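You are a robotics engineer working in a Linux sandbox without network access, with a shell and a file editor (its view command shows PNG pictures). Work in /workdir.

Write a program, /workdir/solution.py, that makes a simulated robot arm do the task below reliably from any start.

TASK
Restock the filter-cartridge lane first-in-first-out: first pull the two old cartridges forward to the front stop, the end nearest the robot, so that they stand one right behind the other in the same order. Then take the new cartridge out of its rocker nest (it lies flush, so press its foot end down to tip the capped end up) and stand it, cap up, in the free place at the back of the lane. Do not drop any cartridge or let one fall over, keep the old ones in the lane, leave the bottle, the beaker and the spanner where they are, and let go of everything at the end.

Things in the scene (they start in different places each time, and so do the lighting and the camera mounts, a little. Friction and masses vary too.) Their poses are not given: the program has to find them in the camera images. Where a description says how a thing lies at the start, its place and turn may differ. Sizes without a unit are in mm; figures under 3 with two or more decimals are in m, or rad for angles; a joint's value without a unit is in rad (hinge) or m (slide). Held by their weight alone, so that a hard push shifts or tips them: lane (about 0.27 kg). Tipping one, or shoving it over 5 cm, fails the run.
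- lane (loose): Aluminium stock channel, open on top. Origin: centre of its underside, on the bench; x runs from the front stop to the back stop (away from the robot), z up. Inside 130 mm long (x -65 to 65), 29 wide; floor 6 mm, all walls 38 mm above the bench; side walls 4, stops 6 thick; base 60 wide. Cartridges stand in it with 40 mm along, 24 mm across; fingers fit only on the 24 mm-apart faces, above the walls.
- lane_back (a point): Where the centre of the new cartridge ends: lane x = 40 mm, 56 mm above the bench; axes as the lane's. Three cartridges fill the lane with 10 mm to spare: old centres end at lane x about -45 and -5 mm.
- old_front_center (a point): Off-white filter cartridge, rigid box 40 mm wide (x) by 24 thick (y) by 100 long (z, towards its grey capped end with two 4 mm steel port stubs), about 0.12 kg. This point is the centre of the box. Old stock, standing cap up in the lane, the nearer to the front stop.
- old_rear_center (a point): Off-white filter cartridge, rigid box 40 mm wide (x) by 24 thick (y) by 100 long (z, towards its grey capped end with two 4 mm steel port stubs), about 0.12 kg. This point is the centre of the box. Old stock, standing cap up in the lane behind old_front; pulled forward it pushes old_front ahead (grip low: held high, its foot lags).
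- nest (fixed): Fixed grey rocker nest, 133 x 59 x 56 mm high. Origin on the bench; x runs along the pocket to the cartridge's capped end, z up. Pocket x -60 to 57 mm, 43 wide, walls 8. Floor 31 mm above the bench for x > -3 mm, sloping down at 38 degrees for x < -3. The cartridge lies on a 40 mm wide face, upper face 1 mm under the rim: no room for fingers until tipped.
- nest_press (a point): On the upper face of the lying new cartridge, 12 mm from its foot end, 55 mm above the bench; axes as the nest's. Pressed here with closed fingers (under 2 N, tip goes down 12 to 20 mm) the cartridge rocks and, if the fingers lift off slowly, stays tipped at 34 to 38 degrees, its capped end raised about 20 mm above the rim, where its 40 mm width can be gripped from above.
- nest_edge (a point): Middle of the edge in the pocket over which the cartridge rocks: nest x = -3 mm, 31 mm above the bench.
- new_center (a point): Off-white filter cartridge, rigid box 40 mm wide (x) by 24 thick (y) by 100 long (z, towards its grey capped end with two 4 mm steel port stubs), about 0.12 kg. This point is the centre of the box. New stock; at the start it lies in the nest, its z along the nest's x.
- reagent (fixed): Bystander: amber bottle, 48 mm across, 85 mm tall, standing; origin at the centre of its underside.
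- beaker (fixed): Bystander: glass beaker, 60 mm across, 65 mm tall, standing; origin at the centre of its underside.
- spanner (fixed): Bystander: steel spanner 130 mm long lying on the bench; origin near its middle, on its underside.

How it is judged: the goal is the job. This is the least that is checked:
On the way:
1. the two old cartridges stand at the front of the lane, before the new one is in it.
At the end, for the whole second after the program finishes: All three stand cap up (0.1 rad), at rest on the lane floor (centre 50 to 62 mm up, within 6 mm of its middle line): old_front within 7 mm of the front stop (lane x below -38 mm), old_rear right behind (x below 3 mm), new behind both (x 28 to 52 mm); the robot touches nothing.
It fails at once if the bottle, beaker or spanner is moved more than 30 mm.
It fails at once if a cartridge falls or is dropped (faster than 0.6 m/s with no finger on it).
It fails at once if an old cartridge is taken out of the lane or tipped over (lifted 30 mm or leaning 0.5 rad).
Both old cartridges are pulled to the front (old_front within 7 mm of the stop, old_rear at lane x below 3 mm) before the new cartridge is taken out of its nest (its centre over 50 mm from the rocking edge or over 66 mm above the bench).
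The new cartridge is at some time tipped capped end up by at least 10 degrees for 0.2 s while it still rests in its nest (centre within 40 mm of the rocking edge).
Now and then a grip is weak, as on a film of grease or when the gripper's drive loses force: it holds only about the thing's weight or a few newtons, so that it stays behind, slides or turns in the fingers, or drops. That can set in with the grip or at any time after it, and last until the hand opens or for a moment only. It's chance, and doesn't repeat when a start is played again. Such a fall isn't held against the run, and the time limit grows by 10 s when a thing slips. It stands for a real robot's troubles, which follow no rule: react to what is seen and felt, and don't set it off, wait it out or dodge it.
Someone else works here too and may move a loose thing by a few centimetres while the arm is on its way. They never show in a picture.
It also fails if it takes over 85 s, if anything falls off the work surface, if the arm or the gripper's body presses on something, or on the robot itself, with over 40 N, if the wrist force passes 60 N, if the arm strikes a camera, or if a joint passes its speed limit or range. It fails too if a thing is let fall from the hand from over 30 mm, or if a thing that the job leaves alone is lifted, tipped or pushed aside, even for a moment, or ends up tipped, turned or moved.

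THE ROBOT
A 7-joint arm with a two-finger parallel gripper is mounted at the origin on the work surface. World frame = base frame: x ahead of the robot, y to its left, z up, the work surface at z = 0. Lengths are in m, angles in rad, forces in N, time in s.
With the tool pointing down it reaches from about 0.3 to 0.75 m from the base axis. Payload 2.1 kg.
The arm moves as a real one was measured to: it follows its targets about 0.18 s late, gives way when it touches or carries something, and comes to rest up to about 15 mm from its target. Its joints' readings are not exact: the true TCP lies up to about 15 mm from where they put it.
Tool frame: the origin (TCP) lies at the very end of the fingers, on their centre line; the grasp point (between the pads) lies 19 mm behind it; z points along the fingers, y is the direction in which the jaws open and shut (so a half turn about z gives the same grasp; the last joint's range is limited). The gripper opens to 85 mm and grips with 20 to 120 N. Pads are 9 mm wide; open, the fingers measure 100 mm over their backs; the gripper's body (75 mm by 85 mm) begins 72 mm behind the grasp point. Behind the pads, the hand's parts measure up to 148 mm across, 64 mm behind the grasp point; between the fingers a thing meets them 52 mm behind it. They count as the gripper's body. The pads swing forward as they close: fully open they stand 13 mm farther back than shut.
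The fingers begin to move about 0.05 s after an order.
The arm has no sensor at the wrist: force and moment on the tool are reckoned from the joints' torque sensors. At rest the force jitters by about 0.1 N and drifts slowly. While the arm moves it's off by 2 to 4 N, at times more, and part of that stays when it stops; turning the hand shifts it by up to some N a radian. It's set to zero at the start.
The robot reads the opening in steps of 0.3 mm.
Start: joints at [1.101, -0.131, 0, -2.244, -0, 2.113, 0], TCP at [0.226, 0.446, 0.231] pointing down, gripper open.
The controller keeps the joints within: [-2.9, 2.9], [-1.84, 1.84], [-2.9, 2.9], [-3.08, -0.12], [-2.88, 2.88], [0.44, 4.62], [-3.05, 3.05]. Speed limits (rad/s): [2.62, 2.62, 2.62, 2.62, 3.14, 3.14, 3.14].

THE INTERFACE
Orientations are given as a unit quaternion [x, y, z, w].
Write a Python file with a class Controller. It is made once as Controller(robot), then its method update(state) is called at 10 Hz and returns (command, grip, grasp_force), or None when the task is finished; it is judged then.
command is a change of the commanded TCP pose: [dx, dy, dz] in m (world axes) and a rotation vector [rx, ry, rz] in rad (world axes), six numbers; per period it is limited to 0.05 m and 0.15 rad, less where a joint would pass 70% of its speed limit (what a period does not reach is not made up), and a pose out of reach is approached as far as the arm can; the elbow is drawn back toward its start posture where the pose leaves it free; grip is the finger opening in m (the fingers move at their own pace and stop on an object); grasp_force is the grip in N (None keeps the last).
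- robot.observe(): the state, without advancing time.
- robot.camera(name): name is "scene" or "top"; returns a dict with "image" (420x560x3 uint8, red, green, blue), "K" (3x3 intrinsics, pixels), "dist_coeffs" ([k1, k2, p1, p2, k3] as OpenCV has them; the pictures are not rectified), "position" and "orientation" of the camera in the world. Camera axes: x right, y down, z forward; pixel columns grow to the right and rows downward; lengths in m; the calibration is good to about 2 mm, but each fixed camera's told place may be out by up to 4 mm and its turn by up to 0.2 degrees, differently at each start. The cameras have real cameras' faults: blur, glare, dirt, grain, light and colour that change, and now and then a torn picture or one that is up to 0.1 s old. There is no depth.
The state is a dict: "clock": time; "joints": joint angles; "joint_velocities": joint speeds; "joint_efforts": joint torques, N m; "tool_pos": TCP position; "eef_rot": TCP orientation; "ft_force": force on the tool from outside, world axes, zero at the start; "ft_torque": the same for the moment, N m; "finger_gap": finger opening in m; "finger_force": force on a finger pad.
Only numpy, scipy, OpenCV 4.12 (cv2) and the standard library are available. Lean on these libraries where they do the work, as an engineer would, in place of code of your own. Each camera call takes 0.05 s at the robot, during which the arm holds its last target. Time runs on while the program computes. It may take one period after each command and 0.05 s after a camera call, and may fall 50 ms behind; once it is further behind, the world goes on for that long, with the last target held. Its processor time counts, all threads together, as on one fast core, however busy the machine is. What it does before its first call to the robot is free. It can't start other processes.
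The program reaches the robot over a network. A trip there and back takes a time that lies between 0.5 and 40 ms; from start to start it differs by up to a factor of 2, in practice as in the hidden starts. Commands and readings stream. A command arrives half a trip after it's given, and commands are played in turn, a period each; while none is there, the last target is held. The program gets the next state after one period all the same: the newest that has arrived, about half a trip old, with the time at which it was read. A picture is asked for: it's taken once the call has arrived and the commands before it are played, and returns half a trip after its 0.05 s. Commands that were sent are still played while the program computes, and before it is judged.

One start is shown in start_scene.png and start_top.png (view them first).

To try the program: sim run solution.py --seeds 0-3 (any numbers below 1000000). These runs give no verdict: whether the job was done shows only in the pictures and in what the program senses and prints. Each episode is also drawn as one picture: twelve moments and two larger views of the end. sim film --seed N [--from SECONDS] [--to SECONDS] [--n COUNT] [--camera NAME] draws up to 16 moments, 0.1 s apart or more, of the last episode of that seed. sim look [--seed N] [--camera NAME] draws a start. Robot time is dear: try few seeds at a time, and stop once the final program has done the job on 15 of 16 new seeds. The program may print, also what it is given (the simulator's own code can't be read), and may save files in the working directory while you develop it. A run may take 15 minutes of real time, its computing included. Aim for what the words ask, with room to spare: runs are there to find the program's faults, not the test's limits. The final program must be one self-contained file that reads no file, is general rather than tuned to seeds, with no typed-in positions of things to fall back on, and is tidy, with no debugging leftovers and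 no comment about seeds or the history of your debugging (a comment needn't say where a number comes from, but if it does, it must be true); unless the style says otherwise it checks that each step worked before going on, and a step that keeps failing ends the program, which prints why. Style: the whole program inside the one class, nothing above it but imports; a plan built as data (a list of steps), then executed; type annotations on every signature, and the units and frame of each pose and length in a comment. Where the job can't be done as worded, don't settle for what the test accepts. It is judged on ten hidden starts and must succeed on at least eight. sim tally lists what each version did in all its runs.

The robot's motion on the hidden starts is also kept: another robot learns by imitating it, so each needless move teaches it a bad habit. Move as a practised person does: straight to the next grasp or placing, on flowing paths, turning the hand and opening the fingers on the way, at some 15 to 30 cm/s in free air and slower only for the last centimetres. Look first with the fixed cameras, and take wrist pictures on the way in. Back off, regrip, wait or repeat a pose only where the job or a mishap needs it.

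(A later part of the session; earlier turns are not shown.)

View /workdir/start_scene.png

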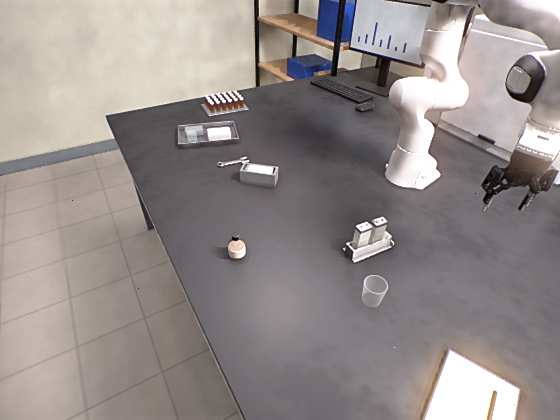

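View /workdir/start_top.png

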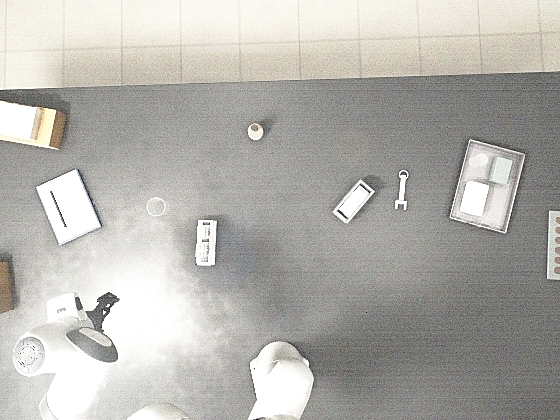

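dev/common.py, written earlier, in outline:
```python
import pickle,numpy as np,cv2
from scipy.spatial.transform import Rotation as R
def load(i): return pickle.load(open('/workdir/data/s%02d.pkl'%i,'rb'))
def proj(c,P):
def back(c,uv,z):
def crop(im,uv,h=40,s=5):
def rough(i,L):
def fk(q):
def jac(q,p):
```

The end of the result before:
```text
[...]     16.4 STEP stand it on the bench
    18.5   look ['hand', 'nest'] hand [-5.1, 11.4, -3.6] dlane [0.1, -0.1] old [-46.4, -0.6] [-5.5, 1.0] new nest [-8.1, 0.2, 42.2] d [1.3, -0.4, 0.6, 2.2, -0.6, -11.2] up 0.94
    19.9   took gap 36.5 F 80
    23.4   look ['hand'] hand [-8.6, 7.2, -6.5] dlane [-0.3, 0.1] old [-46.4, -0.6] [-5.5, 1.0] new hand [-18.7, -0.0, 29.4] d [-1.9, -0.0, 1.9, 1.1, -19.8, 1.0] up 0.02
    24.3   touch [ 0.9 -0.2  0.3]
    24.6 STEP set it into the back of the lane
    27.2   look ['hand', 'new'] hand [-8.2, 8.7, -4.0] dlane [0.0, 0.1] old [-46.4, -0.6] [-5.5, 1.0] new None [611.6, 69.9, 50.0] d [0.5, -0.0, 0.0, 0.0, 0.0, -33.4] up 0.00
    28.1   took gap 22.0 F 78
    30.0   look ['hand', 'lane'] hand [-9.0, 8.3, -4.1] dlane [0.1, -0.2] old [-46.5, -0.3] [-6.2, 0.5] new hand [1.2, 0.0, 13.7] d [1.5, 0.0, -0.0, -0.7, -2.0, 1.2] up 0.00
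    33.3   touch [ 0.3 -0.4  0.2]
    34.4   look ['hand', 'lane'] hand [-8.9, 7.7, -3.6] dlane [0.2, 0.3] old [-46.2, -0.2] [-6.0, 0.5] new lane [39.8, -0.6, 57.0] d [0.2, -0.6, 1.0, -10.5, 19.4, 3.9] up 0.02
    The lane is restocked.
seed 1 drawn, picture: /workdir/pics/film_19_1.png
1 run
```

View /workdir/pics/film_19_1.png

```bash
cd /workdir/dev; cat > tr.py <<'E'
from common import *
import sys
d=pickle.load(open('../data/run%s.pkl'%sys.argv[1],'rb'));L=d['log'];t=np.array([x[0]['clock'] for x in L])
if len(sys.argv)>2:
    for s,c,ref,H,e,tr in L:
        if float(sys.argv[2])<=s['clock']<=float(sys.argv[3]): print('%.2f'%s['clock'],(H[:3,3]*1e3).round(1),'ref',(ref[:3]*1e3).round(1),ref[3:].round(2),'e',(e[:3]*1e3).round(1),'F',s['ft_force'].round(1),'gap %.1f ff %.0f'%(s['finger_gap']*1e3,s['finger_force']))
else:
    P=np.array([x[3][:3,3] for x in L]);v=np.r_[0,np.linalg.norm(np.diff(P,axis=0),axis=1)/np.diff(t)]
    plot([P[:,2],v,np.array([x[4][:3] for x in L]).T.clip(-.008,.008)*1e3,np.array([x[4][3:] for x in L]).T.clip(-.05,.05)*1e3,np.array([x[0]['ft_force'] for x in L]).T,np.array([[x[0]['finger_gap']*1e3,x[0]['finger_force']] for x in L]).T,np.array([x[0]['joints'] for x in L]).T[[2,4,5,6]]],t,'/tmp/a.png',h=170)
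E
python3 tr.py 1; python3 tr.py 1 13.1 14.3;echo; python3 tr.py 1 19.2 20.6;echo; python3 tr.py 1 23.3 24.8; echo; python3 tr.py 1 31.3 33.6
```

View /tmp/a.png

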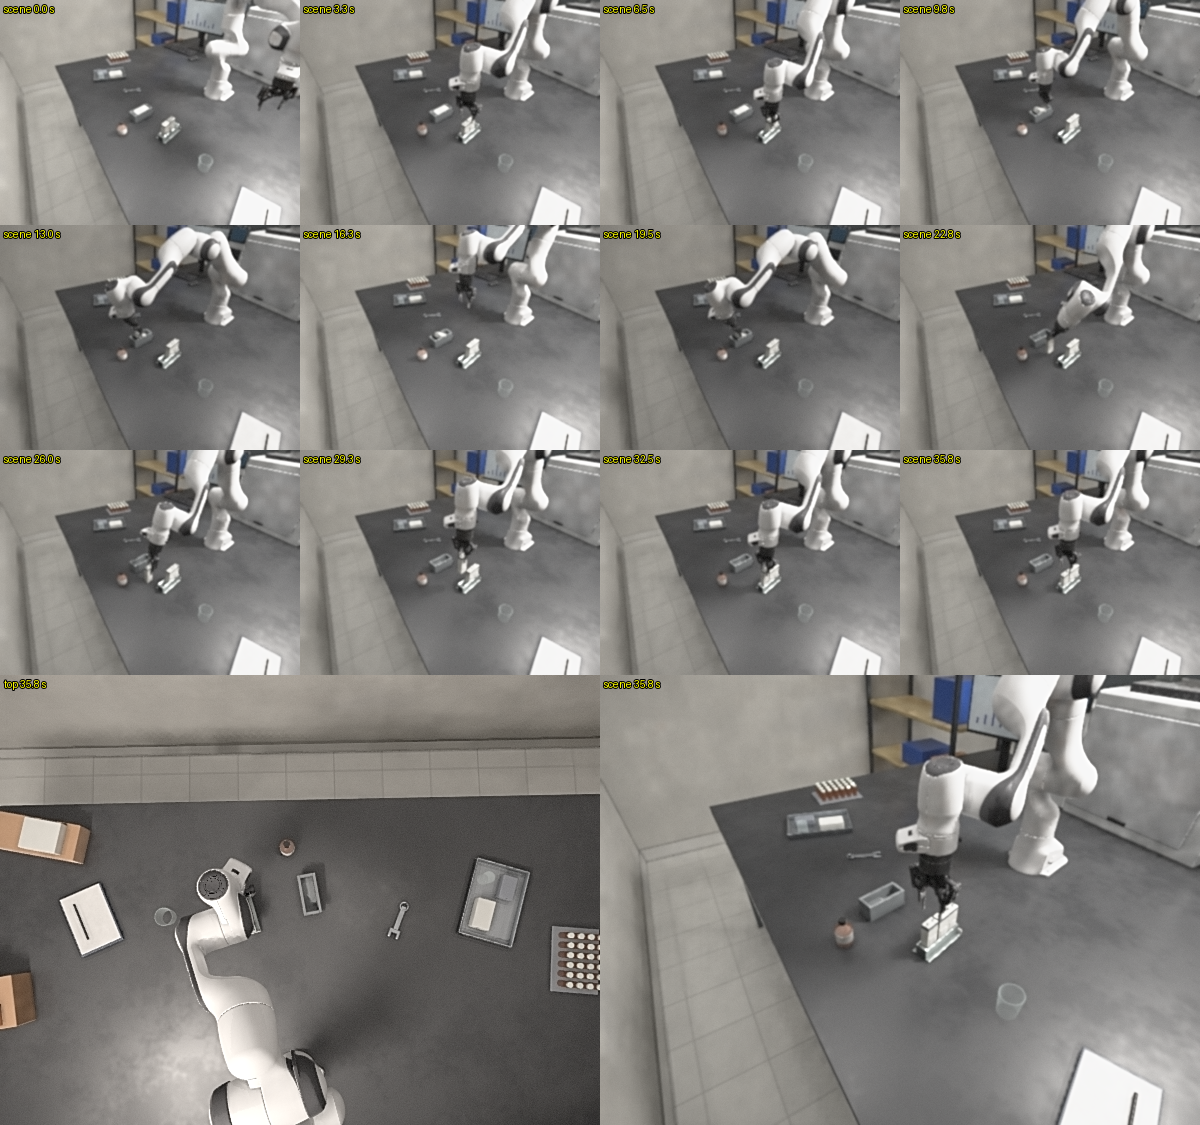

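```text
13.19 [602.2 -53.6  58.9] ref [604.9 -54.9  60.5] [0.16 0.   0.37] e [ 1.2 -0.2  1.4] F [-4.2 -0.3  0.9] gap 60.1 ff 0
13.29 [603.4 -54.1  59.4] ref [604.9 -54.9  60.5] [0.16 0.   0.37] e [ 1.2 -0.2  1.4] F [-2.3  1.2  1.6] gap 60.1 ff 0
13.39 [603.9 -54.3  60. ] ref [604.9 -54.9  60.5] [0.16 0.   0.37] e [ 1.2 -0.2  1.4] F [-2.3  0.7  1.8] gap 57.5 ff 0
13.49 [603.9 -53.9  60.1] ref [604.9 -54.9  60.5] [0.16 0.   0.37] e [ 1.2 -0.2  1.4] F [-1.8  1.   2.4] gap 42.7 ff 0
13.59 [604.1 -54.4  60.4] ref [604.9 -54.9  60.5] [0.16 0.   0.37] e [ 1.2 -0.2  1.4] F [-2.5  0.6  1.2] gap 36.5 ff 81
13.69 [604.1 -54.3  60.4] ref [604.1 -54.3  65.8] [0.16 0.   0.37] e [-0.  -0.1 -0.1] F [-2.4  0.6  1.2] gap 36.5 ff 81
13.79 [604.1 -54.5  60.4] ref [604.1 -54.3  79.7] [0.16 0.   0.37] e [-0.3  0.3  5.8] F [-1.9  1.4 -1.1] gap 38.9 ff 27
13.89 [603.8 -54.4  61.3] ref [604.1 -54.3  98.7] [0.16 0.   0.37] e [ 2.   0.1 14.5] F [-3.1  0.7 -2. ] gap 39.9 ff 4
13.99 [602.6 -54.6  68.1] ref [604.1 -54.3 119.1] [0.16 0.   0.37] e [ 2.1  0.5 15.8] F [-1.1 -1.2 -2. ] gap 39.9 ff 2
14.09 [603.6 -54.4  83.5] ref [603.6 -54.4  83.5] [0.16 0.   0.38] e [ 2.1  0.5 15.8] F [-2.3  2.  -2.3] gap 32.4 ff 0
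14.19 [606.3 -53.7 104.6] ref [603.6 -54.4  83.5] [0.16 0.   0.38] e [ 2.1  0.5 15.8] F [-0.4  1.1 -0.4] gap 16.6 ff 0
14.29 [608.3 -53.1 123.9] ref [603.6 -54.4  83.5] [0.16 0.   0.38] e [ 2.1  0.5 15.8] F [-4.5  0.8  1.2] gap 31.3 ff 0

19.23 [606.8 -54.9  73.2] ref [606.3 -54.9  60.5] [0.16 0.   0.38] e [0.5 0.4 1.9] F [-1.5 -0.7  1.4] gap 69.9 ff 0
19.33 [606.9 -55.2  65.3] ref [606.3 -54.9  60.5] [0.16 0.   0.38] e [-1.2  0.2  3.2] F [-1.2  0.4  0.3] gap 69.9 ff 0
19.43 [607.3 -55.2  61.6] ref [606.3 -54.9  60.5] [0.16 0.   0.38] e [-1.2  0.2  3.2] F [-1.8 -0.2  0. ] gap 69.9 ff 0
19.53 [607.6 -55.2  61.3] ref [606.3 -54.9  60.5] [0.16 0.   0.38] e [-1.2  0.2  3.2] F [-2.3 -1.2  0.4] gap 67.6 ff 0
19.63 [607.8 -55.2  61.3] ref [606.3 -54.9  60.5] [0.16 0.   0.38] e [-1.2  0.2  3.2] F [-2.5 -0.8  0.7] gap 52.8 ff 0
19.73 [607.9 -55.2  61.3] ref [606.3 -54.9  60.5] [0.16 0.   0.38] e [-1.2  0.2  3.2] F [-2.5 -1.   1.8] gap 38.3 ff 38
19.83 [608.  -55.3  61.5] ref [606.3 -54.9  60.5] [0.16 0.   0.38] e [-1.2  0.2  3.2] F [-3.  -1.1  0.1] gap 36.5 ff 80
19.93 [608.  -55.3  61.5] ref [608.  -55.3  67. ] [ 0.16 -0.    0.38] e [0.2 0.2 0.3] F [-3.1 -1.3  0.1] gap 36.5 ff 80
20.03 [608.  -55.3  61.5] ref [608.  -55.3  80.9] [ 0.16 -0.    0.38] e [ 0.2 -0.2  5.5] F [-3.1 -1.3  0.1] gap 36.5 ff 80
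20.13 [607.4 -55.3  62.2] ref [608.  -55.3  99.9] [ 0.16 -0.    0.38] e [ 2.3 -0.2 16.2] F [-2.2  0.1 -2.2] gap 36.5 ff 80
20.23 [606.3 -55.4  67.3] ref [608.  -55.3 120.5] [ 0.16 -0.    0.38] e [ 1.5 -0.1 21. ] F [-3.9 -0.1 -5.3] gap 36.5 ff 80
20.33 [607.7 -55.6  80.8] ref [608.  -54.4 139.4] [ 0.15 -0.    0.37] e [-2.7  0.2 16.9] F [-2.9  1.9 -5.5] gap 36.5 ff 80
20.43 [610.5 -55.9 101.5] ref [608.  -52.1 153.2] [ 0.12 -0.    0.36] e [-6.   1.4  8. ] F [-1.  -0.4 -3.8] gap 36.5 ff 80
20.53 [611.5 -55.9 123.8] ref [608.1 -48.5 158.4] [ 0.08 -0.    0.33] e [-3.7  3.1  1.6] F [-0.7  0.3 -0.3] gap 36.5 ff 80

23.59 [608.7  70.7 103.3] ref [609.2  70.9  95.6] [-1.31  0.   -0.57] e [-0.3  0.8 -2.9] F [-8.3  9.6 -3. ] gap 36.5 ff 80
23.69 [608.7  70.6 103.1] ref [609.7  70.6  90.4] [-1.31 -0.   -0.58] e [ 0.4  0.1 -6.3] F [-7.3  8.9 -2.9] gap 36.5 ff 80
23.79 [608.3  71.1 100.1] ref [609.9  70.6  87.9] [-1.31 -0.   -0.58] e [ 2.4 -1.4 -3.2] F [-7.4  7.9 -2.2] gap 36.5 ff 80
23.89 [607.7  71.8  93.8] ref [609.9  70.6  85.9] [-1.31 -0.   -0.58] e [ 3.2 -2.   3.5] F [-7.8  8.5 -3.1] gap 36.5 ff 80
23.99 [607.1  72.1  87.1] ref [609.9  70.6  83.6] [-1.31 -0.   -0.58] e [ 2.9 -1.8  5.9] F [-8.9 10.5 -3.4] gap 36.5 ff 80
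24.09 [608.6  71.8  85.4] ref [609.9  70.6  81.2] [-1.31 -0.   -0.58] e [-1.1 -1.  -1.9] F [-9.4  7.3 -4.3] gap 36.5 ff 80
24.19 [610.3  71.3  85.3] ref [609.9  70.6  78.7] [-1.31 -0.   -0.58] e [-2.1  0.5 -3.6] F [-9.2  9.1 -1.7] gap 36.5 ff 80
24.29 [610.8  70.4  85.2] ref [610.8  70.4  85.2] [-1.31  0.   -0.58] e [-2.1  0.5 -3.6] F [-10.7  10.    2.9] gap 36.5 ff 81
24.39 [610.7  70.9  84.9] ref [610.8  70.4  85.2] [-1.31  0.   -0.58] e [-2.1  0.5 -3.6] F [-9.6  9.6 -2. ] gap 38.9 ff 23
24.49 [610.4  71.3  82. ] ref [610.8  70.4  85.2] [-1.31  0.   -0.58] e [-2.1  0.5 -3.6] F [-8.3  9.3 -1.7] gap 53.6 ff 0
24.59 [610.2  71.   78.8] ref [610.2  71.   78.7] [-1.3   0.   -0.58] e [0.1 0.5 3.2] F [-7.1  8.6 -1.3] gap 68.6 ff 0
24.69 [610.2  70.6  77.1] ref [610.2  71.   78.4] [-1.27  0.   -0.57] e [-0.5  0.7  2.4] F [-7.7  9.6 -1. ] gap 79.8 ff 0
24.79 [611.3  71.1  77.3] ref [610.2  71.   78. ] [-1.22  0.   -0.55] e [-4.1 -1.8 -0.1] F [-8.9  8.7 -1.2] gap 80.0 ff 0

31.31 [569.9 165.7 113.5] ref [569.6 166.5 113.7] [ 0.26  0.   -0.  ] e [0.7 1.2 1.4] F [-4.5 -1.1 -1.7] gap 22.0 ff 79
31.41 [569.3 165.6 112.7] ref [569.6 166.5 113.7] [ 0.26  0.   -0.  ] e [0.5 0.8 1.6] F [-3.7 -0.9 -1.1] gap 22.0 ff 79
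31.51 [569.4 165.7 112.6] ref [569.6 166.5 113.7] [ 0.26  0.   -0.  ] e [-0.2  0.6  0.9] F [-3.9 -1.4 -1.2] gap 22.0 ff 79
31.61 [569.6 165.9 112.7] ref [569.6 166.5 113.7] [ 0.26  0.   -0.  ] e [-0.2  0.9  0.8] F [-5.1 -1.  -0.6] gap 22.0 ff 79
31.71 [569.7 165.8 112.8] ref [569.6 166.5 113.7] [ 0.26  0.   -0.  ] e [-0.1  0.7  0.8] F [-5.1 -0.6 -1.5] gap 22.0 ff 79
31.81 [569.7 165.6 112.8] ref [569.6 166.5 113.7] [ 0.26  0.   -0.  ] e [-0.2  0.9  0.8] F [-5.6 -0.4 -1.6] gap 22.0 ff 79
31.91 [569.8 165.6 112.8] ref [569.6 166.5 112.7] [ 0.26  0.   -0.  ] e [-0.4  1.   0.5] F [-5.5 -0.1 -1.7] gap 22.0 ff 79
32.01 [569.8 165.5 112.9] ref [569.6 166.5 110.1] [ 0.26  0.   -0.  ] e [0.1 0.8 0.1] F [-5.1  0.2 -1.4] gap 22.0 ff 79
32.11 [569.8 165.7 112.8] ref [569.6 166.5 106.1] [ 0.26  0.   -0.  ] e [-0.2  0.2 -2.7] F [-5.2 -0.2 -1.8] gap 22.0 ff 79
32.21 [569.6 166.1 112.2] ref [569.6 166.5 101.3] [ 0.26  0.   -0.  ] e [ 0.3  0.4 -4.9] F [-5.7 -0.4 -1.4] gap 22.0 ff 79
32.31 [569.2 166.  110.3] ref [569.6 166.5  95.9] [ 0.26  0.   -0.  ] e [ 1.   0.8 -4.9] F [-4.8 -0.1  0.5] gap 22.0 ff 79
32.41 [569.  165.8 106. ] ref [569.6 166.5  90.4] [ 0.26  0.   -0.  ] e [ 0.6  0.8 -3.2] F [-3.7  1.5  0.5] gap 22.0 ff 79
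32.51 [569.1 165.8 100.1] ref [569.6 166.5  85.2] [ 0.26  0.   -0.  ] e [ 0.5  1.  -1. ] F [-5.5  0.2 -0.2] gap 22.0 ff 79
32.61 [569.3 165.9  93.6] ref [569.6 166.5  80.6] [ 0.26  0.   -0.  ] e [ 0.1  0.4 -0.4] F [-4.3 -1.  -0. ] gap 22.0 ff 79
32.71 [569.5 166.   87.9] ref [569.6 166.5  76.3] [ 0.26  0.   -0.  ] e [ 0.2  0.3 -0.5] F [-4.7  0.2  1. ] gap 22.0 ff 79
32.81 [569.5 166.   83.3] ref [569.6 166.5  72.8] [ 0.26  0.   -0.  ] e [ 0.   0.3 -1.5] F [-3.3  1.4 -2. ] gap 22.0 ff 79
32.91 [569.6 165.9  79.3] ref [569.6 166.5  70.3] [ 0.26  0.   -0.  ] e [ 0.2  0.9 -1.2] F [-2.7 -0.3 -0.1] gap 22.0 ff 79
33.01 [569.5 165.8  75.4] ref [569.6 166.5  68. ] [ 0.26  0.   -0.  ] e [ 0.1  0.9 -0.4] F [-5.  -0.8 -0. ] gap 22.0 ff 79
33.11 [569.4 165.7  71.9] ref [569.6 166.5  65.5] [ 0.26  0.   -0.  ] e [0.  0.6 0.1] F [-4.7 -0.5 -1.7] gap 22.0 ff 79
33.21 [569.8 166.   69.9] ref [569.6 166.5  63.1] [ 0.26  0.   -0.  ] e [-1.2  0.2 -3.8] F [-4.1 -0.1  1.4] gap 22.0 ff 79
33.31 [570.  166.1  69.8] ref [570.  166.1  69.8] [ 0.27 -0.   -0.  ] e [-1.2  0.2 -3.8] F [-5.6 -0.3  4.6] gap 22.0 ff 79
33.41 [569.9 166.1  69.6] ref [570.  166.1  69.8] [ 0.27 -0.   -0.  ] e [-1.2  0.2 -3.8] F [-4.9  0.2  1.1] gap 24.3 ff 0
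33.51 [569.9 166.1  67. ] ref [569.9 166.1  72.3] [ 0.27 -0.   -0.  ] e [ 0.2 -0.   4.1] F [-5.1  1.3  1.2] gap 39.1 ff 0
```

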